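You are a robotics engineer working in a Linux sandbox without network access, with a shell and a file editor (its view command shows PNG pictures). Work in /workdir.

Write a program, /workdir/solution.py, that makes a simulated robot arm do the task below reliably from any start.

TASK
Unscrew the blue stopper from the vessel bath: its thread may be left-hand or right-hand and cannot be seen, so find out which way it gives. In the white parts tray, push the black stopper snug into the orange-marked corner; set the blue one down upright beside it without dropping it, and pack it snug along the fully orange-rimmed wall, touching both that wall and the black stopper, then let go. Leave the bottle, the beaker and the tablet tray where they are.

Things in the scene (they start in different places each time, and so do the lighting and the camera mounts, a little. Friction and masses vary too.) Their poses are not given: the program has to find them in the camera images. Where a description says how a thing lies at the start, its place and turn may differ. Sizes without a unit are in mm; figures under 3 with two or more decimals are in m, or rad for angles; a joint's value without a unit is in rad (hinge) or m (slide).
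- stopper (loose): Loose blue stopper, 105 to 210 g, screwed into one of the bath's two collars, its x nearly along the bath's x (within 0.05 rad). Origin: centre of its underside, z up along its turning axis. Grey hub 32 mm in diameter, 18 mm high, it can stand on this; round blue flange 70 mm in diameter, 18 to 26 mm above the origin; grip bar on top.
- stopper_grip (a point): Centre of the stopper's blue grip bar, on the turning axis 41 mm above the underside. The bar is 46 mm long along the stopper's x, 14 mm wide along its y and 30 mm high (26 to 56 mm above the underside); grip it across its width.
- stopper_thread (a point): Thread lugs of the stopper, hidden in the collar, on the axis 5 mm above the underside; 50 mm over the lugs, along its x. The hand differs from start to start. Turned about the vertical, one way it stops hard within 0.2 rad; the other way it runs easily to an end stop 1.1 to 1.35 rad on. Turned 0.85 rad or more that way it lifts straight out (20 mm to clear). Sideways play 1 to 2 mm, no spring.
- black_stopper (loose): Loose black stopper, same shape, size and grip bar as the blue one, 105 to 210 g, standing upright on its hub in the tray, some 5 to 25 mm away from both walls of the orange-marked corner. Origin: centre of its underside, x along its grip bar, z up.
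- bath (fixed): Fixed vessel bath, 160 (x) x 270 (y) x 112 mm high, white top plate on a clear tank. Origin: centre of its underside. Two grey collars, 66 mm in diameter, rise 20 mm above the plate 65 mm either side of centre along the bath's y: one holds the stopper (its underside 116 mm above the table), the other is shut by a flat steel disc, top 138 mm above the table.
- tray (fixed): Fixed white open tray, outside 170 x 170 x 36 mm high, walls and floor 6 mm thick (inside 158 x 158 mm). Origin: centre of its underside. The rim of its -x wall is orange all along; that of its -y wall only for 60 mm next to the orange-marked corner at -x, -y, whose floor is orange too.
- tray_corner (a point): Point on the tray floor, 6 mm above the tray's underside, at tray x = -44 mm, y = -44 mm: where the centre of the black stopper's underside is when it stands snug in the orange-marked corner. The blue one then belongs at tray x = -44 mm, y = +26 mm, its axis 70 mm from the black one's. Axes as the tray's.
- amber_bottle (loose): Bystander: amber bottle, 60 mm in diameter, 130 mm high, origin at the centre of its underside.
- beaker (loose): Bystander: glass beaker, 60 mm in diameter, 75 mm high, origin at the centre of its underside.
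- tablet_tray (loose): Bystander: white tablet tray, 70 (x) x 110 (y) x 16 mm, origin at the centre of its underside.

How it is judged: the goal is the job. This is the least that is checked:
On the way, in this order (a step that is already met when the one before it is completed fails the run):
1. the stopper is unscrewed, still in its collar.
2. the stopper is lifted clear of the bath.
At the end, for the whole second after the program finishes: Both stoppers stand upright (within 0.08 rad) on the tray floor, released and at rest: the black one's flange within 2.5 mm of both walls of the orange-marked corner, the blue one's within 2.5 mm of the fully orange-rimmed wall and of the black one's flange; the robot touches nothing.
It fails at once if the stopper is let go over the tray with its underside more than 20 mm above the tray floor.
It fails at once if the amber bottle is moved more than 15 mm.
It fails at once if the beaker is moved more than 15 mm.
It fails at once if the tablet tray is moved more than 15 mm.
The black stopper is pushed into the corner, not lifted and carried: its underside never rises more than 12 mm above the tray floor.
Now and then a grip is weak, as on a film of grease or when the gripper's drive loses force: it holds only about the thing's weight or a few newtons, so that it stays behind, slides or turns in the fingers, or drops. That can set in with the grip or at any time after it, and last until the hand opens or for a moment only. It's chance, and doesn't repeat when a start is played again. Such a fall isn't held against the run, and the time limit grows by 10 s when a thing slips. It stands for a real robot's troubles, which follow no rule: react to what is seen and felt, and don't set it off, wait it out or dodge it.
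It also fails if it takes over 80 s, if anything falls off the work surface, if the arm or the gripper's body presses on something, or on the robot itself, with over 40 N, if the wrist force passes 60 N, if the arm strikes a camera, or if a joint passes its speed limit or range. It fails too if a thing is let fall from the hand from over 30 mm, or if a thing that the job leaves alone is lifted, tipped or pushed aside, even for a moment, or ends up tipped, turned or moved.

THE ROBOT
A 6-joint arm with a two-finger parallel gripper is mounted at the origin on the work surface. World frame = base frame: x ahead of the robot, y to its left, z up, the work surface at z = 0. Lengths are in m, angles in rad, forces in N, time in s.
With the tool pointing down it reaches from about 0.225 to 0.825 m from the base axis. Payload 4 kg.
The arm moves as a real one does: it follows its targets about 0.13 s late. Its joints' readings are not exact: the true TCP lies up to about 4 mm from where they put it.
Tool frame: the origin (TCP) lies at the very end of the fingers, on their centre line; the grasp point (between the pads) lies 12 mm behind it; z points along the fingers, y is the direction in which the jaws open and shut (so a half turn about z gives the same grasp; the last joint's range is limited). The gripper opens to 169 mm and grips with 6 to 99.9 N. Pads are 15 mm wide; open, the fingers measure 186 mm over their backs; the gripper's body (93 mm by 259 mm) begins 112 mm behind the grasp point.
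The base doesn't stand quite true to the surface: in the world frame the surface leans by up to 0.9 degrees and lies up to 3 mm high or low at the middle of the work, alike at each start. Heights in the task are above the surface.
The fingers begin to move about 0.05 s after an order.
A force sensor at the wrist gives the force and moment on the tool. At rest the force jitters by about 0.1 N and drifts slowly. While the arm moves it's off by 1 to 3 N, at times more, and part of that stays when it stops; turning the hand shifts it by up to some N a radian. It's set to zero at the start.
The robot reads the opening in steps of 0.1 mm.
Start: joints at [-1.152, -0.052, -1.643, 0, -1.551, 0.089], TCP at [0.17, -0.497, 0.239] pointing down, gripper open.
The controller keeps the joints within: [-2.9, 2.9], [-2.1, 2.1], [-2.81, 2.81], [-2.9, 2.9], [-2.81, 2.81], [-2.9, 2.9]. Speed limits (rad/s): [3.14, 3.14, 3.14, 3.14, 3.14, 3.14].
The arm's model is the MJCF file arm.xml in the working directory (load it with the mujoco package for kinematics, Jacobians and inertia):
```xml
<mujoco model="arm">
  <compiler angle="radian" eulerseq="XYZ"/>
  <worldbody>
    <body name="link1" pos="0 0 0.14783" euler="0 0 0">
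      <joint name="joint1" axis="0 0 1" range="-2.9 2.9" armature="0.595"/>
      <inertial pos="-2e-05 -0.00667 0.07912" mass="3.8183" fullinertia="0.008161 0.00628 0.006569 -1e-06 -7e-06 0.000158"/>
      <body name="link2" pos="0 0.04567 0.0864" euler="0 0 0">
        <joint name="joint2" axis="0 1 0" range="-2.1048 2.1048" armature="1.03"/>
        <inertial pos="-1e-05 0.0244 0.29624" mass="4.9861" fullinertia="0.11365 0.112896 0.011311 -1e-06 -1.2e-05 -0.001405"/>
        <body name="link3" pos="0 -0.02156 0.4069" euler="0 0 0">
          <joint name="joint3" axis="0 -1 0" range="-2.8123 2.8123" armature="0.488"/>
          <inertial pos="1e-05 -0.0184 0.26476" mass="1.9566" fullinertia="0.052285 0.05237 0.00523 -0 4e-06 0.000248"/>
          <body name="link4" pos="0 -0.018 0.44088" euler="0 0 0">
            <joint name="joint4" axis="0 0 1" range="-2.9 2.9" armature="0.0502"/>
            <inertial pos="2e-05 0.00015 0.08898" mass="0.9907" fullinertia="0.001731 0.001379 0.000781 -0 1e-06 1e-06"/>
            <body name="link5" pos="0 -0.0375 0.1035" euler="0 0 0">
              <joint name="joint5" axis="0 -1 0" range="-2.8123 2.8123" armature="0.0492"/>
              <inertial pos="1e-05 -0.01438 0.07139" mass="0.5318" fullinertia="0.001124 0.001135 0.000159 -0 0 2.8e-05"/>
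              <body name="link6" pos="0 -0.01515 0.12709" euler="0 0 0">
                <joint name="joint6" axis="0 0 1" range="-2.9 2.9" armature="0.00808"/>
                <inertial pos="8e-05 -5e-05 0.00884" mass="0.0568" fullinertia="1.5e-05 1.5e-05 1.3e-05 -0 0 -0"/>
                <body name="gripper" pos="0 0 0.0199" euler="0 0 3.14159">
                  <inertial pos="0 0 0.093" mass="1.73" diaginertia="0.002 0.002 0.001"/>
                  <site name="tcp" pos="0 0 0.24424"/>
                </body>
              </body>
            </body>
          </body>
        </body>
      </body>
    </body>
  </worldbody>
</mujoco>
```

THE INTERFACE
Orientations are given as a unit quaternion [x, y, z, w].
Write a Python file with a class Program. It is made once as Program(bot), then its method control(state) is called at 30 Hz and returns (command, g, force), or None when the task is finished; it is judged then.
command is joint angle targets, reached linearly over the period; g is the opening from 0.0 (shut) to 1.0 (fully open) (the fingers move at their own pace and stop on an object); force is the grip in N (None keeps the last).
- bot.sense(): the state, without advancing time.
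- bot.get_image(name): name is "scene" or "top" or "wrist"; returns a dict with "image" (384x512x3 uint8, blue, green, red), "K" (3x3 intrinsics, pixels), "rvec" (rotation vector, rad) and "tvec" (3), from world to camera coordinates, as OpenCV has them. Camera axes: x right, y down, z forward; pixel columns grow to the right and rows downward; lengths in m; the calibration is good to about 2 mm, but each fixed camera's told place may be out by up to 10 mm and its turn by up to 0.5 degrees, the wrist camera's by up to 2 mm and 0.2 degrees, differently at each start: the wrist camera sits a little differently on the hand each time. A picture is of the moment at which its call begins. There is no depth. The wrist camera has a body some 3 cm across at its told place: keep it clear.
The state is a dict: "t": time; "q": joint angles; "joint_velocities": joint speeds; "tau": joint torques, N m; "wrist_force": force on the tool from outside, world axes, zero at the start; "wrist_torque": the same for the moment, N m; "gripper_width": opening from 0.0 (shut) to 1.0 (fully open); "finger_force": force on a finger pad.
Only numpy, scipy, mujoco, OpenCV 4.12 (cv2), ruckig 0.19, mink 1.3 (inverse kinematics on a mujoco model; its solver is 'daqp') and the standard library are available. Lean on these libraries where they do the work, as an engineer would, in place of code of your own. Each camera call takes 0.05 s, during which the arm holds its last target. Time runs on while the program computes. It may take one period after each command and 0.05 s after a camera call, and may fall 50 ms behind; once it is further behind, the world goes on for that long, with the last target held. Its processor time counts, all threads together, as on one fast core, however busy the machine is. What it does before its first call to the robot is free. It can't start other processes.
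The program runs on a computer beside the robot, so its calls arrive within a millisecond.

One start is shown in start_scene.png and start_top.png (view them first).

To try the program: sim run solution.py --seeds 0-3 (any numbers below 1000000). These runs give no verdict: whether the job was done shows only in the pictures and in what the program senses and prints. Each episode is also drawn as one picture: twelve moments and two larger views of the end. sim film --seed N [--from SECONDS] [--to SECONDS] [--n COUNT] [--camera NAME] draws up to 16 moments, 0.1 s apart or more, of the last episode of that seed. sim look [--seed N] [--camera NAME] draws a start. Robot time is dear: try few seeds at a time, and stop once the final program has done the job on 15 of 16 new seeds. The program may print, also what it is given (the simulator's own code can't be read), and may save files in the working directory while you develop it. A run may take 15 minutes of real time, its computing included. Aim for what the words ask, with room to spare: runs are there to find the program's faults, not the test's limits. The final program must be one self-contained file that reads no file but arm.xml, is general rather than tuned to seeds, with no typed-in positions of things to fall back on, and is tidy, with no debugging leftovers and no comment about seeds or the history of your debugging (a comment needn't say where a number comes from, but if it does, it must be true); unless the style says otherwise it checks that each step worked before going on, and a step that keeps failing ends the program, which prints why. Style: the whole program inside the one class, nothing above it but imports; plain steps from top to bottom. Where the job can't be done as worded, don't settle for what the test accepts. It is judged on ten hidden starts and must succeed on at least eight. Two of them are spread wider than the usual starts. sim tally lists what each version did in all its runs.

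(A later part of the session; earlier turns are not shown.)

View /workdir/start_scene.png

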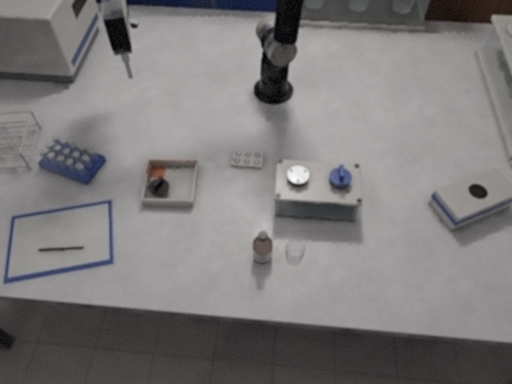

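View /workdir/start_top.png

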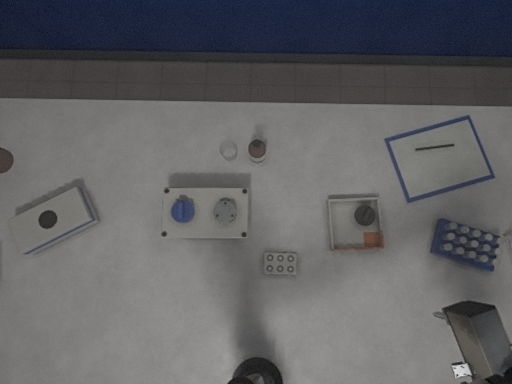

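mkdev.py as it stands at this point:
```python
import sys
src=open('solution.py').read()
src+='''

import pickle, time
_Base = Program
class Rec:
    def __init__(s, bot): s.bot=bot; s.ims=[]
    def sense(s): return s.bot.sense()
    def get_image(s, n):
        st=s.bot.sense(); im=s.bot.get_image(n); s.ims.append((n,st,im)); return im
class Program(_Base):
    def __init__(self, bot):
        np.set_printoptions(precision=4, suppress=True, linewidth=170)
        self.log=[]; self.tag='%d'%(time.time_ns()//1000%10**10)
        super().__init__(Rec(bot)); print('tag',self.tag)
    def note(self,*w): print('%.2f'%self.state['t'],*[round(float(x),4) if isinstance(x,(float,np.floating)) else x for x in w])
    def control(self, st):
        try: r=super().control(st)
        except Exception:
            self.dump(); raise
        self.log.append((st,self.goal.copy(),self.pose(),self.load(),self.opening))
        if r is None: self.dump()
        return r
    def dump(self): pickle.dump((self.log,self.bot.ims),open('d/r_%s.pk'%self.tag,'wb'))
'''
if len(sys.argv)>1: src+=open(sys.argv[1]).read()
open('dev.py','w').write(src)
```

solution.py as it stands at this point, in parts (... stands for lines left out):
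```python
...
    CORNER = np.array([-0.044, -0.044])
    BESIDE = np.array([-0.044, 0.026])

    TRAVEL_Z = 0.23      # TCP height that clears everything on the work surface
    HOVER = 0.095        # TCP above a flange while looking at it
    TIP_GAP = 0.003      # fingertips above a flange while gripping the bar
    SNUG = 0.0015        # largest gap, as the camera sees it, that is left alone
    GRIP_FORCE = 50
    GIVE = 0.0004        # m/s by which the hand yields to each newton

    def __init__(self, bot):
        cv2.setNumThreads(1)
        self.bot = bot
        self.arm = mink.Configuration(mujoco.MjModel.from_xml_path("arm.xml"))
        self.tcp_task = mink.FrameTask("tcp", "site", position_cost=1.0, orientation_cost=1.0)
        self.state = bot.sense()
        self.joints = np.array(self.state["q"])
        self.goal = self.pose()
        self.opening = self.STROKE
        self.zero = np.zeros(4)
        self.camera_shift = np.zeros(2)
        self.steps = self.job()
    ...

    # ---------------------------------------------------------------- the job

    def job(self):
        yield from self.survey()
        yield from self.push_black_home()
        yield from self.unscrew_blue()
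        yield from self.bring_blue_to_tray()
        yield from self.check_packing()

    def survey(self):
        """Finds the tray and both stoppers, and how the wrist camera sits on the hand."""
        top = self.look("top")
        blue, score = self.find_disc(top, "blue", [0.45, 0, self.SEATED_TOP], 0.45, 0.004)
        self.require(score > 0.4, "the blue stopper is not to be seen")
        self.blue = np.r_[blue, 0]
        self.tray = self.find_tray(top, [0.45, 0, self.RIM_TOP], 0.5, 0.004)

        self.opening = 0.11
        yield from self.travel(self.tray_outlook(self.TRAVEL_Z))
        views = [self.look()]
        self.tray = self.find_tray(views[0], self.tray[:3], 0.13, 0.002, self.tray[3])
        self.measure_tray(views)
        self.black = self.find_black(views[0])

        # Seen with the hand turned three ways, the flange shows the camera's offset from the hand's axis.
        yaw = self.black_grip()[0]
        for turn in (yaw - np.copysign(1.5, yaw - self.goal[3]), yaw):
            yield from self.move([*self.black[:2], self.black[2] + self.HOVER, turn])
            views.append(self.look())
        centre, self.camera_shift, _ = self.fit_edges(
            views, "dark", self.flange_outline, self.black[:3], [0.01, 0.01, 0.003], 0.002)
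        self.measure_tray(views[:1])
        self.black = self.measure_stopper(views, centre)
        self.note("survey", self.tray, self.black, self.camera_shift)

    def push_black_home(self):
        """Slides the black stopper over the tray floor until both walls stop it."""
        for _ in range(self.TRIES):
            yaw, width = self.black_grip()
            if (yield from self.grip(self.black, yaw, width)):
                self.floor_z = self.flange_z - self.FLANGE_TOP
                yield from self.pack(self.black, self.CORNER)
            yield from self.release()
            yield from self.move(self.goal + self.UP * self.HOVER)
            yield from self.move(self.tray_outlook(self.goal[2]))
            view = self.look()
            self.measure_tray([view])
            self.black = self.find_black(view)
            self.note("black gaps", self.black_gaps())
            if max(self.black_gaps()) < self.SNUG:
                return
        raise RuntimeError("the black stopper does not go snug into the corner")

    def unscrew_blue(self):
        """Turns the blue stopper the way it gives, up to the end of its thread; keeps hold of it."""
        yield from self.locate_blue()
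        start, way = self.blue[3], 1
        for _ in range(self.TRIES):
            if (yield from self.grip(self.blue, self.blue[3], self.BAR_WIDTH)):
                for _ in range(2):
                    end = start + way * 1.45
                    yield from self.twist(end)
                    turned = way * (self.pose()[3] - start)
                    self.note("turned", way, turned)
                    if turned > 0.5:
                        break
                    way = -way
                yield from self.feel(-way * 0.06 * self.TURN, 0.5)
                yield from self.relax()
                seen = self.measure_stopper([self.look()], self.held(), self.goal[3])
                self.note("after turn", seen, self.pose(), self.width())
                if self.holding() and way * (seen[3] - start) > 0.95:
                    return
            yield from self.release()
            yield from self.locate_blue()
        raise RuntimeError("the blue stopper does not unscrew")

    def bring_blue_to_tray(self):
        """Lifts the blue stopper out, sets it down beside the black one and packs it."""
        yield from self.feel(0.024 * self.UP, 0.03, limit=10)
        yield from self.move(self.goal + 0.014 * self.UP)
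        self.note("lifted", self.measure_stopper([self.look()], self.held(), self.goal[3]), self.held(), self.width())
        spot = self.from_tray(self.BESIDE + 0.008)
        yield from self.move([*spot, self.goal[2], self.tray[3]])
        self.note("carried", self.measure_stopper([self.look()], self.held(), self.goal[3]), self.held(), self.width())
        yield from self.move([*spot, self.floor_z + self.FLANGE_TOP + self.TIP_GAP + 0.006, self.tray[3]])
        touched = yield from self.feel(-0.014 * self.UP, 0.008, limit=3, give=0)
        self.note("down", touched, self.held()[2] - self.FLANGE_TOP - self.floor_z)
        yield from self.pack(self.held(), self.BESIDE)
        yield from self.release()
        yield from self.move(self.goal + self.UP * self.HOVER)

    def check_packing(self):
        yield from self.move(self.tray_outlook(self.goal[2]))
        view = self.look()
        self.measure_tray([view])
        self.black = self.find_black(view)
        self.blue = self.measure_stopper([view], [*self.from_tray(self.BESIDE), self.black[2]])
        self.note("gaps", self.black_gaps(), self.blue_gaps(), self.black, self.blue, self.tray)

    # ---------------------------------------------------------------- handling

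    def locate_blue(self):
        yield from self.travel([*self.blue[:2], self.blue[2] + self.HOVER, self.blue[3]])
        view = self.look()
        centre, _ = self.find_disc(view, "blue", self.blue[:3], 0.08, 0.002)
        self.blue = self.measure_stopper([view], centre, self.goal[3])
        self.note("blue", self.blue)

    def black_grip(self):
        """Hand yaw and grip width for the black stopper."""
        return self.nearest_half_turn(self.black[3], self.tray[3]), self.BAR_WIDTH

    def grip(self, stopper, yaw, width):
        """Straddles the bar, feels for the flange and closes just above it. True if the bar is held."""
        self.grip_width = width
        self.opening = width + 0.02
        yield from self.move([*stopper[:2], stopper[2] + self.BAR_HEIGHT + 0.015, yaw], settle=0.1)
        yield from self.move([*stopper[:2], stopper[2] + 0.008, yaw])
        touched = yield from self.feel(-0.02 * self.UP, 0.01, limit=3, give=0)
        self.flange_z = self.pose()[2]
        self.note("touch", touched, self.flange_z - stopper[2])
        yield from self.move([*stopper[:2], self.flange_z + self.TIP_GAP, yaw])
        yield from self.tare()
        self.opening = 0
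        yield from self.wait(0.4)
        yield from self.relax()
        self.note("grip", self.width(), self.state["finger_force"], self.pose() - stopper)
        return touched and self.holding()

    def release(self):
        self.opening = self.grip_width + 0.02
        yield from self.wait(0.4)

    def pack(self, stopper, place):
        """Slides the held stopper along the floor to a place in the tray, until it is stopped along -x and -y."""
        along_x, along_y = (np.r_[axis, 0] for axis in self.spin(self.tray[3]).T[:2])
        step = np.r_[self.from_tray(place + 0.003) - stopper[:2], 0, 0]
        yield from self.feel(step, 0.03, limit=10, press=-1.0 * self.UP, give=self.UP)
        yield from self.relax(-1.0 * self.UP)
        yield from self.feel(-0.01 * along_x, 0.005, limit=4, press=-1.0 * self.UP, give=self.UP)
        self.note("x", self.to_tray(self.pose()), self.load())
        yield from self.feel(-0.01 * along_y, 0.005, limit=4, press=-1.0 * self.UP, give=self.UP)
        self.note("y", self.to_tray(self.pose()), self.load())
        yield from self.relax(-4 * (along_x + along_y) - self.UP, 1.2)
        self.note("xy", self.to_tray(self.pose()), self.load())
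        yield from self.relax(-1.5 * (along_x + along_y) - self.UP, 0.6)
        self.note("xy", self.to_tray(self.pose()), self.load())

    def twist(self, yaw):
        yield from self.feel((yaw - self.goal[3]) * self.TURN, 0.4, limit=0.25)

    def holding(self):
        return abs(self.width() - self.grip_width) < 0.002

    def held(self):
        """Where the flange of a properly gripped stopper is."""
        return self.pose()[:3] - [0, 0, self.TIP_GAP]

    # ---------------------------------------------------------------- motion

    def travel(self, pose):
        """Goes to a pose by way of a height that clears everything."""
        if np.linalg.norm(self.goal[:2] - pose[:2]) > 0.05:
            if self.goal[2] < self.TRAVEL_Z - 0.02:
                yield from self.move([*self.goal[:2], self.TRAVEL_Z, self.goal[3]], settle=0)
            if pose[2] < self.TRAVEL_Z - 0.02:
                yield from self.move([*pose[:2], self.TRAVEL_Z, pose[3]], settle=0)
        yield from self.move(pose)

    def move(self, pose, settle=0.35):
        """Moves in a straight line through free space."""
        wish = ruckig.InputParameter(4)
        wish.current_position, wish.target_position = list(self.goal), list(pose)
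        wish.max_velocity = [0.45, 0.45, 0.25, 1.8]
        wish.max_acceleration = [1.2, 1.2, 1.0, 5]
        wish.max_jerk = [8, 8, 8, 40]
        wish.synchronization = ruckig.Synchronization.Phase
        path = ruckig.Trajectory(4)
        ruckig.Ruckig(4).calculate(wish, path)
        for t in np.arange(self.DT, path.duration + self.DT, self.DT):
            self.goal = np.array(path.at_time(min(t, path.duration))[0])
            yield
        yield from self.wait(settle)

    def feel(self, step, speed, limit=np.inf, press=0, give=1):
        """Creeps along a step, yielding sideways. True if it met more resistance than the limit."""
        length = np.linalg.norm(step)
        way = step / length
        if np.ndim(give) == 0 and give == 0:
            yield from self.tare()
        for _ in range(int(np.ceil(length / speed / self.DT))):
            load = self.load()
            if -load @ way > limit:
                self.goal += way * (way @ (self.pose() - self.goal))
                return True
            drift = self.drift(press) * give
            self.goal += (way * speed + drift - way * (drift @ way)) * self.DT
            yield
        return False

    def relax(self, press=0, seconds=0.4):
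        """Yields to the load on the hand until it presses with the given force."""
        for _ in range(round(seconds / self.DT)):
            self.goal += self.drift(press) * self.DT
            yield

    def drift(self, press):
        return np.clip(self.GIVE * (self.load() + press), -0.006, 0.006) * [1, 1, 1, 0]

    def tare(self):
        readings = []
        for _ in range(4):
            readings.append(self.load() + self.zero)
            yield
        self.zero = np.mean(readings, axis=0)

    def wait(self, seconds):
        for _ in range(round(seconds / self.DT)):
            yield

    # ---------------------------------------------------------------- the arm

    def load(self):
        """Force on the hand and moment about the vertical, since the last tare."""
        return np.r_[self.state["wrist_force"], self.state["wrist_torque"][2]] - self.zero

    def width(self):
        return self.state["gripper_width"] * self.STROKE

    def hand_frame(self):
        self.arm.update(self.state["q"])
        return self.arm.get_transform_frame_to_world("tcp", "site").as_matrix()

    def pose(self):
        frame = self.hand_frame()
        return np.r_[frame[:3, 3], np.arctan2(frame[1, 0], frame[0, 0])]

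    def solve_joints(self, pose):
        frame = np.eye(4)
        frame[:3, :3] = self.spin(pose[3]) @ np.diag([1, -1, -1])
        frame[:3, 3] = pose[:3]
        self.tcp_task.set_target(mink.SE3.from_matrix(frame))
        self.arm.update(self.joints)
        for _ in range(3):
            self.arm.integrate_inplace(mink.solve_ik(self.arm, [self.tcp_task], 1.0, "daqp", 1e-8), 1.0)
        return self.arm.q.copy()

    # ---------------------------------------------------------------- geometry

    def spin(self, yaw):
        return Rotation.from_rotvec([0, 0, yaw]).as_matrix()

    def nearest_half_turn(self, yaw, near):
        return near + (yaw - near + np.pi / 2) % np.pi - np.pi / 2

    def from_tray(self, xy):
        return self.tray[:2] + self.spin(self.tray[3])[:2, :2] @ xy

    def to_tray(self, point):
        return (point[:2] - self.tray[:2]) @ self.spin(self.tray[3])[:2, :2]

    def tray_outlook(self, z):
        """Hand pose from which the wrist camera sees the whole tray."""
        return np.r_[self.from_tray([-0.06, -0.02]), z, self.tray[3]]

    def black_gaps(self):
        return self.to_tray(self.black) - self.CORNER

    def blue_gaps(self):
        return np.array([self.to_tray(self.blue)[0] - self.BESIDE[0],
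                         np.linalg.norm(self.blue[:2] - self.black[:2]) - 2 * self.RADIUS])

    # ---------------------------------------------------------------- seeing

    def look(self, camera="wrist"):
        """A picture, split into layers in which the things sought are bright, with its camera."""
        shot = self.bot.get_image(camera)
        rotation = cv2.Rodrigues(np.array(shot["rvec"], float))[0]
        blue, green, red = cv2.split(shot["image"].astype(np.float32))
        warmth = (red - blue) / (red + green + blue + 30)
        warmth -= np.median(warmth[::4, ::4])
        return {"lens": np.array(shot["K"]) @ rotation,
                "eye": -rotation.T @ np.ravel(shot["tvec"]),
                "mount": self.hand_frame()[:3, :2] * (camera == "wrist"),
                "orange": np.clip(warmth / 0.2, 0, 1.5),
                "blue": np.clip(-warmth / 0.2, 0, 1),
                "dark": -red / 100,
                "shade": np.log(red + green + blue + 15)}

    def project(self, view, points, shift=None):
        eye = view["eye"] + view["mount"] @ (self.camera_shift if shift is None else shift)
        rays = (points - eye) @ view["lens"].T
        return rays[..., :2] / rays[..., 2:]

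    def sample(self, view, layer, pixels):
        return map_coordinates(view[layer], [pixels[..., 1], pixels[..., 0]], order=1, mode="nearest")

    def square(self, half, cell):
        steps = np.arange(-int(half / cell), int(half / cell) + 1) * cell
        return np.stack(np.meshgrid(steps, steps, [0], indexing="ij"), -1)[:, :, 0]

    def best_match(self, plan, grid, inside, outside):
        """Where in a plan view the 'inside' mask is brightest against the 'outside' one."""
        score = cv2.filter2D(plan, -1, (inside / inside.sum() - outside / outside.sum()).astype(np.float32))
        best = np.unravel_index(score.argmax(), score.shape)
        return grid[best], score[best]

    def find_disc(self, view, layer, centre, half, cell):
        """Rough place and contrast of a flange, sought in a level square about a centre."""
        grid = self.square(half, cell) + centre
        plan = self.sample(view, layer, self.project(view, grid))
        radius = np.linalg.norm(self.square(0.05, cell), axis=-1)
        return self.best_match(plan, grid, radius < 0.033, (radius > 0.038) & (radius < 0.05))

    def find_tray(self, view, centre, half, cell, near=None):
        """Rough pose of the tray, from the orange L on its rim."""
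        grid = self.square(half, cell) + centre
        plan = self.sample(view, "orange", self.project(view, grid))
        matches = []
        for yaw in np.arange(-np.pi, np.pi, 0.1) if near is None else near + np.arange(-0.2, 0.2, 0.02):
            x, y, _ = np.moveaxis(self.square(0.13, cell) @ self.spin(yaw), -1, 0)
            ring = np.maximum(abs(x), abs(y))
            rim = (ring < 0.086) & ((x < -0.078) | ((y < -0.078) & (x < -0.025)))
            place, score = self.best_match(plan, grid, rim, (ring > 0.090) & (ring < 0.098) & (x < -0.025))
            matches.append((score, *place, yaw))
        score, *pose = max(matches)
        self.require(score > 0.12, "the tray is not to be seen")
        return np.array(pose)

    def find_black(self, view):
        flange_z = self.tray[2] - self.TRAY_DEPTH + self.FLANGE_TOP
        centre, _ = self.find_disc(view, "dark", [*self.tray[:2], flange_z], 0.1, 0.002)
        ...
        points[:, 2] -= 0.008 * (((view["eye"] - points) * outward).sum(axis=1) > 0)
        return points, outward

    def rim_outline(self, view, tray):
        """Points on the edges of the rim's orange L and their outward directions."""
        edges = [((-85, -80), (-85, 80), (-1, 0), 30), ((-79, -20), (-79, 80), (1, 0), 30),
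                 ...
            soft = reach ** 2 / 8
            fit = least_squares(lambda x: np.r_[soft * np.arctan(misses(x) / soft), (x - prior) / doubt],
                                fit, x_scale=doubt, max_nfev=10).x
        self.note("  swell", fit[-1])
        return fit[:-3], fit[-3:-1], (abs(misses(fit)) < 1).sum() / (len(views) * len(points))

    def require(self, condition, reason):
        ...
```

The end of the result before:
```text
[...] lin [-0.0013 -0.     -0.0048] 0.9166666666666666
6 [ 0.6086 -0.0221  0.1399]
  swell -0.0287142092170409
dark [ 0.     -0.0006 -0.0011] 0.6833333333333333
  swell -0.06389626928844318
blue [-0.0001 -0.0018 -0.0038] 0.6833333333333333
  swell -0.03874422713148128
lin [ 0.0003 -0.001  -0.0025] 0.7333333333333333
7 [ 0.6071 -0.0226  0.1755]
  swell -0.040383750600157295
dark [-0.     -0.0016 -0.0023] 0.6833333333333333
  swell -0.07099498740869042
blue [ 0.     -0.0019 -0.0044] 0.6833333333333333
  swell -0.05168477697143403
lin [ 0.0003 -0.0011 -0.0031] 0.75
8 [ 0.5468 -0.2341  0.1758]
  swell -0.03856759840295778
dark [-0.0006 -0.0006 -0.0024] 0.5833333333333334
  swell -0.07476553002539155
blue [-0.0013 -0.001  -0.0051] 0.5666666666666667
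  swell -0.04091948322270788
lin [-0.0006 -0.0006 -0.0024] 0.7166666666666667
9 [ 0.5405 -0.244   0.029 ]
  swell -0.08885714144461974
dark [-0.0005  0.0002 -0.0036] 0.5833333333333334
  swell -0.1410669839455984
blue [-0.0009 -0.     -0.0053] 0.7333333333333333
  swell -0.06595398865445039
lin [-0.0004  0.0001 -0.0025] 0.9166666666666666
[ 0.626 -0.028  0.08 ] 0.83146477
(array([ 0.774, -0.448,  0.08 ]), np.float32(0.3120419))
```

```bash
cd /workdir; cat > ed.py <<'E'
s=open('solution.py').read()
a=s.index('    TRAVEL_Z ='); b=s.index('    def __init__')
s=s[:a]+'''    TRAVEL_Z = 0.23      # TCP height that clears everything on the work surface
    HOVER = 0.095        # TCP above a flange while looking at it
    LIFT = 0.038         # takes the seated stopper's underside above the collars
    WIDE = 0.11          # opening that keeps the fingers out of the camera's way
    SNUG = 0.0015        # largest gap, as the camera sees it, that is left alone

    GRIP_FORCE = 50      # N
    PRESS = 1.5          # N that keep a sliding stopper on the floor
    GIVE = 0.0007        # m/s by which the hand yields to each newton

'''+s[b:]
s=s.replace('''        self.goal = self.pose()
        self.opening = self.STROKE
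''','''        frame = self.hand_frame()
        self.home = np.r_[frame[:3, 3], np.arctan2(frame[1, 0], frame[0, 0])]
        self.goal = self.home.copy()
        self.opening = self.WIDE
        self.grip_width = self.BAR_WIDTH
''')
s=s.replace('''        return np.r_[frame[:3, 3], np.arctan2(frame[1, 0], frame[0, 0])]
''','''        return np.r_[frame[:3, 3], self.nearest_half_turn(np.arctan2(frame[1, 0], frame[0, 0]), self.goal[3])]
''')
a=s.index('    def job(self)'); b=s.index('    def tare(self)')
s=s[:a]+'''    def job(self):
        yield from self.survey()
        yield from self.repeat(self.push_black, "the black stopper does not go snug into the corner")
        yield from self.locate_blue()
        self.collar = self.blue.copy()
        yield from self.repeat(self.move_blue, "the blue stopper cannot be brought into the tray")
        yield from self.repeat(self.check_packing, "the stoppers do not stay snug")

    def repeat(self, step, reason):
        for _ in range(self.TRIES):
            if (yield from step()):
                return
            print(f"{self.state['t']:.1f} s: {step.__name__} is not done yet")
        raise RuntimeError(reason)

    def survey(self):
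        """Finds the tray and both stoppers, and how the wrist camera sits on the hand."""
        top = self.look("top")
        blue = self.spot_blue(top, self.SEATED_TOP)
        self.blue = np.r_[blue, self.outward(blue)]
        self.tray = self.find_tray(top, [0.45, 0, self.RIM_TOP], 0.5, 0.004)

        yield from self.travel(self.tray_outlook(self.TRAVEL_Z))
        views = [self.look()]
        self.tray = self.find_tray(views[0], self.tray[:3], 0.13, 0.002, self.tray[3])
        self.measure_tray(views[0])
        self.measure_black(views[0])

        # Seen with the hand turned three ways, the flange shows the camera's offset from the hand's axis.
        yaw, _ = self.black_grip()
        for turn in (yaw - np.copysign(1.5, yaw - self.goal[3]), yaw):
            yield from self.move([*self.black[:2], self.black[2] + self.HOVER + 0.015, turn])
            views.append(self.look())
        centre, self.camera_shift, _ = self.fit_edges(
            views, "dark", self.flange_outline, self.black[:3], [0.01, 0.01, 0.003], camera_doubt=0.002)
        self.measure_tray(views[0])
        self.black = np.r_[centre, self.bar_direction(views, centre)]
        self.note("survey", self.tray, self.black, self.to_tray(self.black), self.blue, self.camera_shift)

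    def push_black(self):
        """Slides the black stopper over the tray floor until both walls stop it. True if it is snug."""
        if (yield from self.grip(self.black, *self.black_grip())):
            self.standing_z = self.pose()[2]
            yield from self.pack(self.black, self.CORNER)
        yield from self.release()
        yield from self.inspect_tray()
        return self.black_is_snug()

    def move_blue(self):
        """Takes the blue stopper from wherever it stands and packs it beside the black one."""
        x, y = self.to_tray(self.blue)
        can_slide = abs(x) < 0.05 and 0.02 < y < 0.05 and self.blue[2] < self.tray[2]
        in_collar = np.linalg.norm(self.blue[:3] - self.collar[:3]) < 0.009
        yaw = self.nearest_half_turn(self.blue[3], self.collar[3] if in_collar else self.outward(self.blue))
        ok = yield from self.grip(self.blue, yaw, self.BAR_WIDTH)
        if ok and in_collar:
            ok = yield from self.unscrew()
        if ok and not can_slide:
            ok = (yield from self.lift()) and (yield from self.set_down())
        if ok:
            yield from self.pack(self.blue, self.BESIDE)
        yield from self.release()
        if not ok:
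            yield from self.locate_blue()
        return ok

    def check_packing(self):
        """True if both stoppers are seen to stand snug; otherwise mends what is wrong."""
        view = yield from self.inspect_tray()
        if not self.black_is_snug():
            yield from self.push_black()
        elif not self.measure_blue(view, [*self.from_tray(self.BESIDE), self.black[2]]):
            yield from self.search_blue()
            yield from self.move_blue()
        elif not self.blue_is_snug():
            yield from self.move_blue()
        else:
            return True
        return False

    # ---------------------------------------------------------------- handling

    def black_grip(self):
        """Hand yaw and width for gripping the black bar: across it, or end to end if the
        gripper's long body would otherwise come down on the blue stopper in the bath."""
        yaw = self.nearest_half_turn(self.black[3], self.outward(self.black))
        for place in (self.black[:2], self.from_tray(self.CORNER)):
            x, y = (self.blue[:2] - place) @ self.spin(yaw)[:2, :2]
            if abs(x) < 0.075 and abs(y) < 0.16 and self.blue[2] > 0.1:
                return self.nearest_half_turn(yaw + np.pi / 2, self.outward(self.black)), self.BAR_LENGTH
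        return yaw, self.BAR_WIDTH

    def grip(self, stopper, yaw, width):
        """Straddles the bar, feels for the flange and closes just above it. True if the bar is held."""
        self.grip_width = width
        self.opening = width + 0.014
        yield from self.travel([*stopper[:2], stopper[2] + self.BAR_HEIGHT + 0.02, yaw], settle=0.1)
        yield from self.move([*stopper[:2], stopper[2] + 0.008, yaw], settle=0.25)
        yield from self.tare()
        if not (yield from self.feel(-0.025 * self.UP, 0.014, limit=3)):
            return False
        self.note("touch", self.pose()[2] - stopper[2])
        self.goal += 0.001 * self.UP
        yield from self.wait(0.2)
        self.opening = 0
        yield from self.wait(0.4)
        self.note("grip", self.width(), self.state["finger_force"], self.pose() - stopper, self.load())
        return self.holding()

    def release(self):
        """Opens the fingers a little and draws them up off the bar."""
        self.opening = self.grip_width + 0.014
        yield from self.wait(0.35)
        yield from self.move(self.goal + self.HOVER * self.UP, settle=0)

    def unscrew(self):
        """Turns the held stopper one way and, if that stops short, the other. True at the end of its thread."""
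        start = self.collar[3]
        turned = self.goal[3] - start
        for way in (1, -1) if abs(turned) < 0.35 else (np.sign(turned),):
            yield from self.feel((start + way * 1.5 - self.goal[3]) * self.TURN, 0.6, limit=0.3)
            self.note("turned", self.pose()[3] - start, self.width(), self.state["finger_force"], self.load())
            if not self.holding():
                return False
            if way * (self.pose()[3] - start) > 1.0:
                yield from self.move(self.goal - way * 0.1 * self.TURN, settle=0.1)
                return True
        return False

    def lift(self):
        """Lifts the held stopper. If it sticks or does not come along properly, lowers it again: False."""
        start_z = self.goal[2]
        if not self.holding_firmly():
            return False
        stuck = yield from self.feel(0.022 * self.UP, 0.04, limit=12)
        if not stuck and self.holding_firmly():
            yield from self.move(self.goal + (max(start_z, self.SEATED_TOP) + self.LIFT - self.goal[2]) * self.UP, 0.2)
            if self.holding_firmly() and np.linalg.norm(self.slip()) < 0.007:
                return True
        self.note("lift failed", stuck, self.width(), self.state["finger_force"])
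        yield from self.feel((start_z - 0.001 - self.goal[2]) * self.UP, 0.03, limit=4)
        return False

    def set_down(self):
        """Carries the stopper over the tray and lowers it until the floor bears it. False if it is lost."""
        spot = self.from_tray(self.BESIDE + 0.008)
        yaw = self.tray_outlook(0)[3]
        yield from self.move([*spot, self.goal[2], yaw], settle=0.2)
        for _ in range(self.TRIES):
            if not self.holding():
                break
            slip = self.slip()
            yield from self.move([*(spot - slip[:2]), self.standing_z - min(slip[2], 0) + 0.016, yaw], settle=0.2)
            yield from self.tare()
            landed = yield from self.feel(-0.03 * self.UP, 0.018, limit=3.5)
            if not self.holding():
                break
            self.blue = self.pose() + np.r_[self.slip(), 0]
            self.note("down", landed, self.blue[2] - self.standing_z, self.pose()[2] - self.standing_z)
            if landed and min(self.blue[2], self.pose()[2]) < self.standing_z + 0.005:
                return True
            yield from self.move(self.goal + 0.025 * self.UP)
        self.require(not self.holding(), "the blue stopper does not come down on the tray floor")
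        self.blue = None
        return False

    def pack(self, stopper, place):
        """Slides the held stopper over the floor to a place in the tray, until it is stopped along -x and -y."""
        along_x, along_y = (np.r_[axis, 0] for axis in self.spin(self.tray[3]).T[:2])
        down = -self.PRESS * self.UP
        step = np.r_[self.from_tray(place + 0.003) - stopper[:2], 0, 0]
        yield from self.feel(step, 0.035, limit=10, sliding=True)
        yield from self.press(down, 0.2)
        for axis in (along_x, along_y):
            stopped = yield from self.feel(-0.012 * axis, 0.008, limit=4.5, sliding=True)
            self.note("stop", stopped, self.to_tray(self.pose()), self.load(), self.state["finger_force"])
        yield from self.press(down - 4.5 * (along_x + along_y), 0.8)
        self.note("xy", self.to_tray(self.pose()), self.load())
        yield from self.press(down - 1.0 * (along_x + along_y), 0.5)
        self.note("xy", self.to_tray(self.pose()), self.load(), self.width(), self.state["finger_force"])

    def holding(self):
        return abs(self.width() - self.grip_width) < 0.002

    def holding_firmly(self):
        return self.holding() and self.state["finger_force"] > 0.8 * self.GRIP_FORCE

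    def slip(self):
        """How far the held blue stopper's flange is seen to be from the fingertips."""
        view, tips = self.look(), self.pose()[:3]
        rough, _ = self.find_disc([view], "blue", tips - [0, 0, 0.005], 0.07, 0.002)
        centre, _, share = self.fit_edges([view], "vivid", self.flange_outline, rough, [0.01, 0.01, 0.015])
        self.note("slip", centre - tips, share, self.width(), self.state["finger_force"])
        return centre - tips

    # ---------------------------------------------------------------- looking about

    def inspect_tray(self):
        self.opening = self.WIDE
        yield from self.travel(self.tray_outlook(self.tray[2] + self.HOVER))
        view = self.look()
        self.measure_tray(view)
        self.measure_black(view)
        return view

    def locate_blue(self):
        """Looks at the blue stopper where it was last known to be, or else searches for it."""
        if self.blue is not None and self.blue[2] > 0.1:
            self.opening = self.WIDE
            yaw = self.nearest_half_turn(self.blue[3], self.outward(self.blue))
            yield from self.travel([*self.blue[:2], self.blue[2] + self.HOVER, yaw])
            if self.measure_blue(self.look(), self.blue[:3]):
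                return
        yield from self.search_blue()

    def search_blue(self):
        """Finds the blue stopper anywhere on the work surface, and stands it up if it has tipped over."""
        self.opening = self.WIDE
        yield from self.travel(self.home)
        spot = self.spot_blue(self.look("top"), 0.08)
        for _ in range(self.TRIES):
            yaw, views = self.outward(spot), []
            self.opening = self.WIDE
            for side in (-0.07, 0.07):
                yield from self.travel([*(spot + self.spin(yaw) @ [-0.04, side, 0])[:2], self.TRAVEL_Z, yaw])
                views.append(self.look())
            spot, _ = max((self.find_disc(views, "blue", [*spot[:2], z], 0.1, 0.003)
                           for z in np.arange(0.02, 0.18, 0.008)), key=lambda match: match[1])
            leans = [(0, 0)] + [0.7 * self.spin(turn)[:2, 0] for turn in np.arange(8) * np.pi / 4]
            fit, _, share = max((self.fit_edges(views, "vivid", self.flange_outline, [*spot, *lean],
                                                [0.01, 0.01, 0.01, 0.3, 0.3]) for lean in leans),
                                key=lambda result: result[2])
            self.note("search", spot, fit, share)
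            self.require(share > 0.5, "the blue stopper lies in a way that cannot be made out")
            if np.linalg.norm(fit[3:]) < 0.25:
                self.blue = np.r_[fit[:3], self.bar_direction(views, fit[:3])]
                return
            yield from self.stand_up(fit[:3], fit[3:])
        raise RuntimeError("the blue stopper has tipped over and does not stand up again")

    def stand_up(self, centre, lean):
        """Presses the raised edge of a tipped stopper's flange down and back, so that it rocks onto its hub."""
        tilt = np.linalg.norm(lean)
        back = np.r_[-lean / tilt, 0, 0]
        yaw = self.nearest_half_turn(np.arctan2(lean[1], lean[0]), self.outward(centre))
        edge = np.r_[centre, yaw] + self.RADIUS * (np.cos(tilt) * back + np.sin(tilt) * self.UP)
        self.opening = 0.01
        yield from self.travel(edge + 0.012 * self.UP)
        yield from self.tare()
        yield from self.feel(-0.016 * self.UP, 0.02, limit=6)
        yield from self.feel(0.036 * back - 0.014 * self.UP, 0.03, limit=10)
        yield from self.move(self.goal + self.HOVER * self.UP, settle=0)

    def black_is_snug(self):
        self.note("black gaps", self.to_tray(self.black) - self.CORNER)
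        return max(self.to_tray(self.black) - self.CORNER) < self.SNUG

    def blue_is_snug(self):
        to_wall = self.to_tray(self.blue)[0] - self.BESIDE[0]
        to_black = np.linalg.norm(self.blue[:2] - self.black[:2]) - 2 * self.RADIUS
        self.note("blue gaps", to_wall, to_black, self.blue[2] - self.black[2])
        return max(to_wall, to_black) < self.SNUG

    # ---------------------------------------------------------------- motion

    def travel(self, pose, settle=0.35):
        """Goes to a pose; unless it is near, by way of a height that clears everything."""
        if np.linalg.norm(self.goal[:2] - pose[:2]) > 0.13 or max(self.goal[2], pose[2]) > 0.2 > pose[2] + 0.1:
            if self.goal[2] < self.TRAVEL_Z - 0.02:
                yield from self.move([*self.goal[:2], self.TRAVEL_Z, self.goal[3]], settle=0)
            if pose[2] < self.TRAVEL_Z - 0.02:
                yield from self.move([*pose[:2], self.TRAVEL_Z, pose[3]], settle=0)
        yield from self.move(pose, settle)

    def move(self, pose, settle=0.35):
        """Moves in a straight line through free space."""
        wish = ruckig.InputParameter(4)
        wish.current_position, wish.target_position = list(self.goal), list(pose)
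        wish.max_velocity = [0.45, 0.45, 0.25, 1.8]
        wish.max_acceleration = [1.2, 1.2, 1.0, 5]
        wish.max_jerk = [8, 8, 8, 40]
        wish.synchronization = ruckig.Synchronization.Phase
        path = ruckig.Trajectory(4)
        ruckig.Ruckig(4).calculate(wish, path)
        for t in np.arange(self.DT, path.duration + self.DT, self.DT):
            if np.linalg.norm(self.load()[:3]) > 22:
                self.goal = self.pose()
                yield from self.wait(0.3)
                raise RuntimeError("the hand ran into something")
            self.goal = np.array(path.at_time(min(t, path.duration))[0])
            yield
        yield from self.wait(settle)

    def feel(self, step, speed, limit, sliding=False):
        """Creeps along a step. True if it is stopped by more resistance than the limit (N, or N m in a turn).

        Meanwhile the hand yields to large side loads or, when sliding, keeps a light load on the floor.
        It also stops if the bar leaves its place between the shut fingers.
        """
        length = np.linalg.norm(step)
        way = step / max(length, 1e-9)
        for _ in range(int(np.ceil(length / speed / self.DT))):
            load = self.load()
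            if -load @ way > limit:
                self.goal += way * (way @ (self.pose() - self.goal))
                return True
            if self.opening == 0 and not self.holding():
                break
            drift = self.drift((load[2] - self.PRESS) * self.UP if sliding else load - np.clip(load, -3, 3))
            self.goal += (way * speed + drift - way * (drift @ way)) * self.DT
            yield
        return False

    def press(self, force, seconds):
        """Yields to the load on the hand so as to press with the given force."""
        for _ in range(round(seconds / self.DT)):
            self.goal += self.drift(self.load() + force) * self.DT
            yield

    def drift(self, excess):
        return np.clip(self.GIVE * excess, -0.006, 0.006) * [1, 1, 1, 0]

'''+s[b:]
s=s.replace('''    def from_tray(''','''    def outward(self, point):
        """The hand yaw at which the last joint is in the middle of its range."""
        return np.arctan2(point[1], point[0])

    def from_tray(''')
a=s.index('        return np.r_[self.from_tray([-0.06'); b=s.index('    # ---------------------------------------------------------------- seeing')
s=s[:a]+'''        yaw = self.nearest_half_turn(self.tray[3], self.outward(self.tray))
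        return np.r_[self.tray[:2] + self.spin(yaw)[:2, :2] @ [-0.06, -0.02], z, yaw]

'''+s[b:]
s=s.replace('''                "dark": -red''','''                "vivid": (blue - red) / 60,
                "dark": -red''')
s=s.replace('def find_disc(self, view,','def find_disc(self, views,').replace('''        plan = self.sample(view, layer, self.project(view, grid))
''','''        plan = np.mean([self.sample(view, layer, self.project(view, grid)) for view in views], axis=0)
''')
a=s.index('    def find_black('); b=s.index('    def rim_outline')
s=s[:a]+'''    def spot_blue(self, view, z):
        """Rough place of the blue stopper anywhere in reach, if it is at about that height."""
        place, score = self.find_disc([view], "blue", [0.45, 0, z], 0.5, 0.004)
        self.note("spot", place, score)
        self.require(score > 0.35, "the blue stopper is not to be seen")
        return place

    def measure_tray(self, view):
        self.tray, _, share = self.fit_edges([view], "orange", self.rim_outline, self.tray, [0.01, 0.01, 0.003, 0.1])
        self.note(" tray", self.tray, share)
        self.require(share > 0.4, "the tray's orange rim cannot be made out")

    def measure_black(self, view):
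        flange_z = self.tray[2] - self.TRAY_DEPTH + self.FLANGE_TOP
        rough, _ = self.find_disc([view], "dark", [*self.tray[:2], flange_z], 0.1, 0.002, 0.05)
        centre, _, share = self.fit_edges([view], "dark", self.flange_outline, rough, [0.01, 0.01, 0.002])
        self.note(" black", centre, share)
        self.require(share > 0.4, "the black stopper is not to be seen standing in the tray")
        self.black = np.r_[centre, self.bar_direction([view], centre)]

    def measure_blue(self, view, near):
        """True if the blue stopper is seen to stand upright near a place."""
        rough, _ = self.find_disc([view], "blue", near, 0.09, 0.002)
        centre, _, share = self.fit_edges([view], "vivid", self.flange_outline, rough, [0.01, 0.01, 0.004])
        self.blue = np.r_[centre, self.bar_direction([view], centre)]
        self.note(" blue", self.blue, share)
        return share > 0.7

    def bar_direction(self, views, centre):
        """The direction in which the shading about the bar's top has the sharpest straight edges."""
        yaws = self.outward(centre) + np.radians(np.arange(-90, 90))
        along = np.c_[np.cos(yaws), np.sin(yaws), 0 * yaws][:, None, None]
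        across = np.cross([0, 0, 1], along)
        points = (centre + [0, 0, self.BAR_HEIGHT] + along * np.linspace(-0.019, 0.019, 20)[:, None]
                  + across * np.linspace(-0.011, 0.011, 23)[:, None, None])
        sharpness = 0
        for view in views:
            profile = self.sample(view, "shade", self.project(view, points)).mean(axis=2)
            sharpness += ((profile[:, 2:] - profile[:, :-2]) ** 2).sum(axis=1)
        self.note("  bar", sharpness.max() / np.median(sharpness))
        return yaws[sharpness.argmax()]

    def flange_outline(self, view, flange):
        """Points on a flange's outline and their outward directions; its lower edge shows on the near side.

        The flange is the centre of its top face, optionally followed by the x and y of its lean (rad).
        """
        turn = Rotation.from_rotvec([-flange[4], flange[3], 0]).as_matrix() if len(flange) > 3 else np.eye(3)
        angles = np.linspace(0, 2 * np.pi, 60, endpoint=False)
        outward = np.c_[np.cos(angles), np.sin(angles), 0 * angles] @ turn.T
        points = flange[:3] + (self.RADIUS - 0.0004) * outward  # dark discs look slightly small
        near_side = ((view["eye"] - points) * outward).sum(axis=1) > 0
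        return points - 0.008 * np.outer(near_side, turn[:, 2]), outward

'''+s[b:]
s=s.replace('''        self.note("  swell", fit[-1])
''','')
# search window separate from the kernel's margin
a=s.index('    def best_match('); b=s.index('    def find_tray(')
s=s[:a]+'''    def best_match(self, plan, grid, inside, outside):
        """Where in a plan view the 'inside' mask is brightest against the 'outside' one."""
        kernel = (inside / inside.sum() - outside / outside.sum()).astype(np.float32)
        score = cv2.matchTemplate(plan, kernel, cv2.TM_CCORR)
        row, column = np.unravel_index(score.argmax(), score.shape)
        return grid[row + len(kernel) // 2, column + len(kernel) // 2], score[row, column]

    def find_disc(self, views, layer, centre, half, cell):
        """Rough place and contrast of a flange, sought in a level square about a centre."""
        grid = self.square(half + 0.05, cell) + centre
        plan = np.mean([self.sample(view, layer, self.project(view, grid)) for view in views], axis=0)
        radius = np.linalg.norm(self.square(0.05, cell), axis=-1)
        return self.best_match(plan, grid, radius < 0.033, (radius > 0.038) & (radius < 0.05))

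'''+s[b:]
s=s.replace('''        grid = self.square(half, cell) + centre
        plan = self.sample(view, "orange"''','''        grid = self.square(half + 0.13, cell) + centre
        plan = self.sample(view, "orange"''')
s=s.replace('flange_z], 0.1, 0.002, 0.05)','flange_z], 0.05, 0.002)').replace('near, 0.09, 0.002','near, 0.08, 0.002').replace('0.005], 0.07, 0.002','0.005], 0.03, 0.002').replace('z], 0.1, 0.003','z], 0.07, 0.003').replace('self.tray[:3], 0.13, 0.002','self.tray[:3], 0.04, 0.002').replace('self.RIM_TOP], 0.5, 0.004','self.RIM_TOP], 0.45, 0.004')
s=s.replace(''' > 0.13 or max(self.goal[2], pose[2]) > 0.2 > pose[2] + 0.1:''',''' > 0.02 and not (self.over_tray(self.goal) and self.over_tray(pose)):''')
s=s.replace('''unless it is near, by way''','''unless it stays over the tray, by way''')
s=s.replace('''    def tray_outlook(''','''    def over_tray(self, point):
        return max(abs(self.to_tray(point))) < 0.085

    def tray_outlook(''')
open('solution.py','w').write(s)
E
python ed.py; python mkdev.py; sim run dev.py --seeds 4-7
```

```text
seed 4: ran (3.12 s, 0.05 s of it while the program computed)
  peaks (forces smoothed over 0.04 s; joint_speed as a share of its limit): {'wrist_N': 2.45, 'joint_speed': 0.31}
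  printed:
    tag 4423457203
    0.00 spot [0.514 0.156 0.142] 0.814
    1.77  tray [ 0.5893 -0.2683  0.0357  0.004 ] 0.9231
    1.77  black [ 0.5797 -0.2741  0.0313] 0.3333
    Giving up: the black stopper is not to be seen standing in the tray
seed 5: ran (50.83 s)
  peaks (forces smoothed over 0.04 s; joint_speed as a share of its limit): {'wrist_N': 13.15, 'joint_speed': 0.73}
  printed:
    tag 4423517548
    0.00 spot [0.558 0.12  0.142] 0.8372
    1.75  tray [ 0.4576 -0.1047  0.0343  0.1074] 0.989
    1.75  black [ 0.4391 -0.1277  0.0301] 1.0
    1.75   bar 42.8151
    5.12  tray [ 0.4567 -0.1049  0.0337  0.1071] 0.989
    5.12   bar 27.8863
    5.12 survey [ 0.4567 -0.1049  0.0337  0.1071] [ 0.4382 -0.128   0.0287  0.2744] [-0.0208 -0.021 ] [0.558  0.12   0.142  0.2118] [-0.0008 -0.0001]
    7.53 touch 0.0009
    8.13 grip 0.0137 50.2326 [ 0.0007 -0.0011  0.0008 -0.0069] [-0.3341  0.5839  5.4039 -0.0164]
    9.87 stop True [-0.0442 -0.0408] [ 5.1914  2.2727 -0.2554 -0.0291] 50.598
    10.43 stop True [-0.0442 -0.0438] [ 3.4474  5.8993  1.8013 -0.0378] 50.9045
    11.23 xy [-0.0442 -0.0438] [ 4.1591  3.8263  0.6941 -0.0115]
    11.73 xy [-0.0442 -0.0438] [2.3556 3.2026 3.0576 0.0018] 0.0137 51.1577
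    13.70  tray [ 0.457  -0.1045  0.0342  0.1072] 0.8901
    13.70  black [ 0.4174 -0.1489  0.0299] 0.7167
    13.70   bar 28.0735
    13.70 black gaps [-0.0001  0.0041]
    13.7 s: push_black is not done yet
    16.15 touch -0.0006
    16.75 grip 0.0137 50.0646 [ 0.0002 -0.001  -0.0006 -0.0066] [ 0.9303 -0.75    2.2143 -0.022 ]
    17.95 stop True [-0.0445 -0.0414] [ 5.0138  0.9663 -0.407  -0.0255] 50.2277
    18.58 stop True [-0.0445 -0.0442] [ 3.1953  5.0174  2.0047 -0.0463] 50.5137
    19.38 xy [-0.0445 -0.0442] [3.826  3.66   0.5416 0.0049]
    19.88 xy [-0.0445 -0.0442] [ 2.3118  3.5885  3.1189 -0.0168] 0.0137 50.8454
    21.92  tray [ 0.457  -0.1043  0.0348  0.1098] 0.8352
    21.92  black [ 0.4175 -0.1495  0.0306] 0.7333
    21.92   bar 32.2844
    21.92 black gaps [-0.0002  0.0034]
    21.9 s: push_black is not done yet
    24.50 touch -0.0013
    25.10 grip 0.0137 49.9764 [ 0.0003 -0.0009 -0.0013 -0.0037] [ 1.2827 -0.7372  1.6402 -0.0097]
    26.33 stop True [-0.0447 -0.0413] [ 5.0633  1.431  -0.1069 -0.0187] 50.2617
    26.97 stop True [-0.0446 -0.0442] [ 2.6874  5.2923  1.3942 -0.0391] 50.462
    27.77 xy [-0.0446 -0.0442] [ 3.4239  4.0176 -0.6084  0.0109]
    28.27 xy [-0.0446 -0.0442] [ 2.1993  3.8277  4.0849 -0.0361] 0.0137 51.1296
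    30.37  tray [ 0.4569 -0.1044  0.0347  0.108 ] 0.8242
    30.37  black [ 0.4173 -0.1524  0.0312] 0.7
    30.37   bar 29.5908
    30.37 black gaps [-0.0006  0.0006]
    32.65   bar 14.4772
    32.65  blue [ 0.5534  0.1206  0.1401 -0.2042] 1.0
    35.10 touch 0.0017
    35.70 grip 0.0137 50.4434 [ 0.001  -0.0004  0.0017  0.0039] [-0.1104 -0.3177  5.3529 -0.0188]
    36.10 turned 0.1656 0.0137 51.3406 [ 1.5459  0.7643  4.511  -0.5176]
    38.53 turned -1.2138 0.0137 51.4213 [ 2.9821 -0.0903 -0.4526  0.3834]
    40.23 slip [-0.0005  0.0007 -0.0027] 0.7167 0.0137 50.9517
    41.78 slip [-0.0009 -0.0003 -0.0027] 0.6833 0.0137 50.9521
    44.23 slip [-0.0006 -0.0001 -0.0007] 0.7 0.0137 51.5042
    44.23 down True -0.0001 0.0007
    45.55 stop True [-0.0447  0.0283] [ 5.1461  1.0169 -1.1427 -0.0068] 50.3116
    46.15 stop True [-0.0446  0.0253] [ 2.5145  4.9161  1.8338 -0.0197] 50.5738
    46.95 xy [-0.0446  0.0252] [ 3.1719  3.921   1.5974 -0.0021]
    47.45 xy [-0.0446  0.0253] [ 3.32    1.6813  1.0664 -0.009 ] 0.0137 50.5312
    49.48  tray [ 0.4571 -0.1045  0.0334  0.1071] 0.8242
    49.48  black [ 0.4172 -0.1541  0.0299] 0.6
    49.48   bar 29.7047
    49.48 black gaps [-0.0009 -0.001 ]
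    49.48   bar 41.7233
    49.48  blue [ 0.4099 -0.083   0.0297  0.0794] 0.8667
    49.48 blue gaps -0.0006 0.0014 -0.0002
    Done: both stoppers are packed.
seed 6: ran (41.5 s, 0.15 s of it while the program computed)
  peaks (forces smoothed over 0.04 s; joint_speed as a share of its limit): {'wrist_N': 9.51, 'joint_speed': 0.57}
  printed:
    tag 4423457127
    0.00 spot [0.646 0.104 0.142] 0.6375
    1.87  tray [ 0.6298 -0.2781  0.0337  0.1577] 0.989
    1.87  black [ 0.6214 -0.2537  0.0295] 1.0
    1.87   bar 22.2508
    4.77  tray [ 0.6302 -0.2783  0.0327  0.1573] 1.0
    4.77   bar 24.4272
    4.77 survey [ 0.6302 -0.2783  0.0327  0.1573] [ 0.6221 -0.254   0.0304 -1.906 ] [-0.0042  0.0252] [0.646  0.104  0.142  0.1596] [0.0006 0.0002]
    7.40 touch -0.0018
    8.00 grip 0.0137 50.0614 [ 0.0008 -0.0002 -0.0018  0.0007] [ 2.0046 -0.9179  4.2153 -0.0064]
    10.97 stop True [-0.0436 -0.0419] [ 5.5267 -0.4909 -0.5575  0.0328] 50.1167
    11.63 stop True [-0.0435 -0.044 ] [ 3.1886  5.1038  2.8476 -0.0407] 50.503
    12.43 xy [-0.0435 -0.044 ] [3.2437 5.0666 3.02   0.0098]
    12.93 xy [-0.0435 -0.0439] [ 2.757   1.4627 -0.7049 -0.0039] 0.0137 50.3545
    16.00  tray [ 0.6302 -0.2781  0.0328  0.1588] 0.9451
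    16.00  black [ 0.5925 -0.3294  0.0294] 0.6833
    16.00   bar 23.8743
    16.00 black gaps [-0.0014 -0.0007]
    18.65   bar 43.8967
    18.65  blue [ 0.6448  0.1049  0.1411 -0.1354] 1.0
    21.10 touch 0.0007
    21.70 grip 0.014 5.5549 [ 0.0005 -0.0003  0.0007  0.0014] [-0.3696 -0.4169  6.3088 -0.0062]
    22.07 turned 0.1487 0.0161 3.4027 [-0.5597 -0.1567  6.2895 -0.0339]
    24.07   bar 67.1405
    24.07  blue [ 0.6457  0.107   0.1405 -0.0975] 1.0
    24.1 s: move_blue is not done yet
    26.38 touch 0.0014
    26.98 grip 0.0137 50.2201 [ 0.0002 -0.0006  0.0013 -0.0028] [-0.1301 -0.6115  2.1505 -0.0096]
    29.18 turned 1.2791 0.0137 50.818 [ 2.2422  0.0912 -1.476  -0.3679]
    30.88 slip [ 0.0005 -0.     -0.0006] 0.7333 0.0137 50.8159
    32.47 slip [ 0.0001 -0.0006 -0.0011] 0.7 0.0137 50.817
    34.85 slip [ 0.0006 -0.0003  0.0006] 0.7333 0.0137 51.0359
    34.85 down True 0.0007 0.0
    36.03 stop True [-0.0453  0.0294] [ 4.4877  2.017  -1.5585 -0.0311] 50.3546
    36.77 stop True [-0.0453  0.0251] [ 3.8393  5.5374  2.672  -0.005 ] 50.4868
    37.57 xy [-0.0453  0.0251] [3.5121 5.2575 2.339  0.0364]
    38.07 xy [-0.0452  0.0252] [2.3124 1.4453 1.9318 0.0304] 0.0137 50.5555
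    40.10  tray [ 0.6303 -0.2782  0.0327  0.1589] 0.9451
    40.10  black [ 0.5927 -0.3291  0.0291] 0.5333
    40.10   bar 26.5663
    40.10 black gaps [-0.0011 -0.0003]
    40.10   bar 34.3168
    40.10  blue [ 0.5821 -0.2591  0.0294  0.1048] 0.8833
    40.10 blue gaps -0.0005 0.0008 0.0002
    Done: both stoppers are packed.
seed 7: ran (61.04 s, 0.06 s of it while the program computed)
  peaks (forces smoothed over 0.04 s; joint_speed as a share of its limit): {'wrist_N': 9.41, 'joint_speed': 0.6}
  printed:
    tag 4423458349
    0.00 spot [0.47  0.26  0.142] 0.851
    1.94  tray [ 0.6535 -0.2617  0.0346 -0.2773] 0.989
    1.94  black [ 0.6525 -0.2392  0.0304] 1.0
    1.94   bar 33.7424
    4.81  tray [ 0.6543 -0.2628  0.0342 -0.2773] 0.989
    4.81   bar 40.7224
    4.81 survey [ 0.6543 -0.2628  0.0342 -0.2773] [ 0.6534 -0.2405  0.0294  0.904 ] [-0.0069  0.0212] [0.47   0.26   0.142  0.5053] [0.0011 0.0008]
    7.33 touch -0.0006
    7.92 grip 0.0137 50.1217 [ 0.0005 -0.0005 -0.0006 -0.0035] [ 0.9863 -0.8865  2.4078  0.0019]
    10.59 stop True [-0.0425 -0.0412] [ 4.885  -0.8707 -0.9988  0.0001] 50.1198
    11.32 stop True [-0.0425 -0.0435] [ 5.1177  3.412   2.2837 -0.0595] 50.466
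    12.12 xy [-0.0424 -0.0435] [ 5.2657  2.258   3.4692 -0.0101]
    12.62 xy [-0.0424 -0.0435] [ 4.0338  2.5876  1.8716 -0.0073] 0.0137 50.6558
    15.22  tray [ 0.655  -0.2623  0.034  -0.274 ] 0.8901
    15.22  black [ 0.6013 -0.2928  0.0297] 0.9167
    15.22   bar 64.2487
    15.22 black gaps [0.0006 0.0001]
    18.11   bar 49.0353
    18.11  blue [ 0.4664  0.2624  0.1412 -0.1681] 1.0
    20.69 touch 0.0018
    21.29 grip 0.0138 49.0029 [-0.     -0.0006  0.0018  0.0002] [-0.2086 -0.3377  2.8474 -0.0006]
    21.62 turned 0.1237 0.0139 51.6731 [ 1.5231  2.9977 -1.7351 -0.5077]
    24.12 turned -1.2978 0.0137 51.2786 [ 3.947  -0.4869 -2.5552  0.6283]
    25.82 slip [-0.0002  0.0004 -0.0013] 0.7333 0.0137 50.5945
    27.68 slip [-0.0003 -0.0001 -0.0013] 0.7 0.0137 50.5946
    30.09 slip [-0.0002  0.0001  0.    ] 0.7 0.0137 51.041
    30.09 down True 0.0001 0.0001
    31.01 stop True [-0.0432  0.0283] [ 4.5652 -1.4459 -1.4985 -0.0056] 50.2325
    31.74 stop True [-0.0432  0.0254] [ 6.6654  2.8199  1.1952 -0.0465] 50.2329
    32.54 xy [-0.0432  0.0255] [2.9848 1.9587 0.9816 0.0005]
    33.04 xy [-0.0431  0.0254] [2.3025 4.16   2.8739 0.0188] 0.0137 50.4801
    35.04  tray [ 0.6552 -0.2629  0.0339 -0.2783] 0.9231
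    35.04  black [ 0.6013 -0.2929  0.0295] 0.7667
    35.04   bar 57.6045
    35.04 black gaps [0.0004 0.0004]
    35.04   bar 22.2743
    35.04  blue [ 0.6207 -0.2238  0.0293 -0.2763] 0.9333
    35.04 blue gaps 0.0001 0.0017 -0.0001
    37.49 touch -0.0004
    38.09 grip 0.0137 50.1695 [-0.0002 -0.001  -0.0004  0.    ] [ 0.0427 -0.3614  2.6103  0.0109]
    39.19 stop True [-0.0441  0.0292] [ 4.4484 -1.2189 -1.1823  0.0196] 50.2141
    39.89 stop True [-0.044   0.0258] [2.6074 4.273  5.3014 0.0157] 50.8526
    40.69 xy [-0.0441  0.0258] [ 6.8674  1.7196 -1.1117  0.0149]
    41.19 xy [-0.0441  0.0258] [6.1357 0.7406 1.1376 0.0167] 0.0137 50.3401
    42.3 s: check_packing is not done yet
    43.19  tray [ 0.6552 -0.263   0.0346 -0.2791] 0.8571
    43.19  black [ 0.6014 -0.2929  0.0301] 0.7833
    43.19   bar 53.3205
    43.19 black gaps [0.0005 0.0004]
    43.19   bar 22.7633
    43.19  blue [ 0.6214 -0.2218  0.0297 -0.2381] 0.9667
    43.19 blue gaps 0.0001 0.0039 -0.0004
    45.67 touch -0.0008
    46.27 grip 0.0137 50.2875 [-0.0003 -0.0015 -0.0008 -0.0054] [ 0.2253 -0.5428  3.0794 -0.0254]
    47.38 stop True [-0.0441  0.0289] [ 5.0444 -1.3795 -0.9095  0.0035] 50.2634
    48.04 stop True [-0.0441  0.0258] [ 2.7681  4.4063  5.0667 -0.0087] 50.7401
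    48.84 xy [-0.0442  0.0258] [6.6744 2.2803 0.1045 0.0034]
    49.34 xy [-0.0441  0.0258] [6.0782 1.2775 0.646  0.0114] 0.0137 50.2437
    50.4 s: check_packing is not done yet
    51.34  tray [ 0.6552 -0.2628  0.0345 -0.2777] 0.9121
    51.34  black [ 0.6014 -0.2928  0.03  ] 0.8167
    51.34   bar 59.052
    51.34 black gaps [0.0004 0.0004]
    51.34   bar 20.7052
    51.34  blue [ 0.6218 -0.2202  0.0297 -0.1833] 0.95
    51.34 blue gaps 0.0002 0.0055 -0.0003
    53.83 touch -0.0007
    54.42 grip 0.0138 42.1071 [-0.0003 -0.0014 -0.0008 -0.0053] [ 0.0714 -0.6879  3.4659 -0.0076]
    55.73 stop True [-0.046   0.0285] [ 4.546  -1.0816  0.8976  0.0073] 42.0797
    56.39 stop True [-0.0467  0.0254] [ 1.7269  4.6691  4.7769 -0.0038] 42.0249
    57.19 xy [-0.0477  0.0253] [ 3.7717  2.902  -0.6347  0.0102]
    57.69 xy [-0.0478  0.0253] [ 2.4329  2.1053 -1.4533  0.0317] 0.0137 42.0399
    58.8 s: check_packing is not done yet
    59.69  tray [ 0.6553 -0.263   0.0344 -0.2787] 0.8681
    59.69  black [ 0.6014 -0.2928  0.03  ] 0.7667
    59.69   bar 53.1282
    59.69 black gaps [0.0004 0.0005]
    59.69   bar 28.3893
    59.69  blue [ 0.6208 -0.2254  0.0295 -0.1912] 0.8833
    59.69 blue gaps 0.0006 0.0001 -0.0005
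    Done: both stoppers are packed.
seed 4 drawn, picture: /workdir/pics/film_10_4.png
seed 5 drawn, picture: /workdir/pics/film_10_5.png
seed 6 drawn, picture: /workdir/pics/film_10_6.png
seed 7 drawn, picture: /workdir/pics/film_10_7.png
4 run
```

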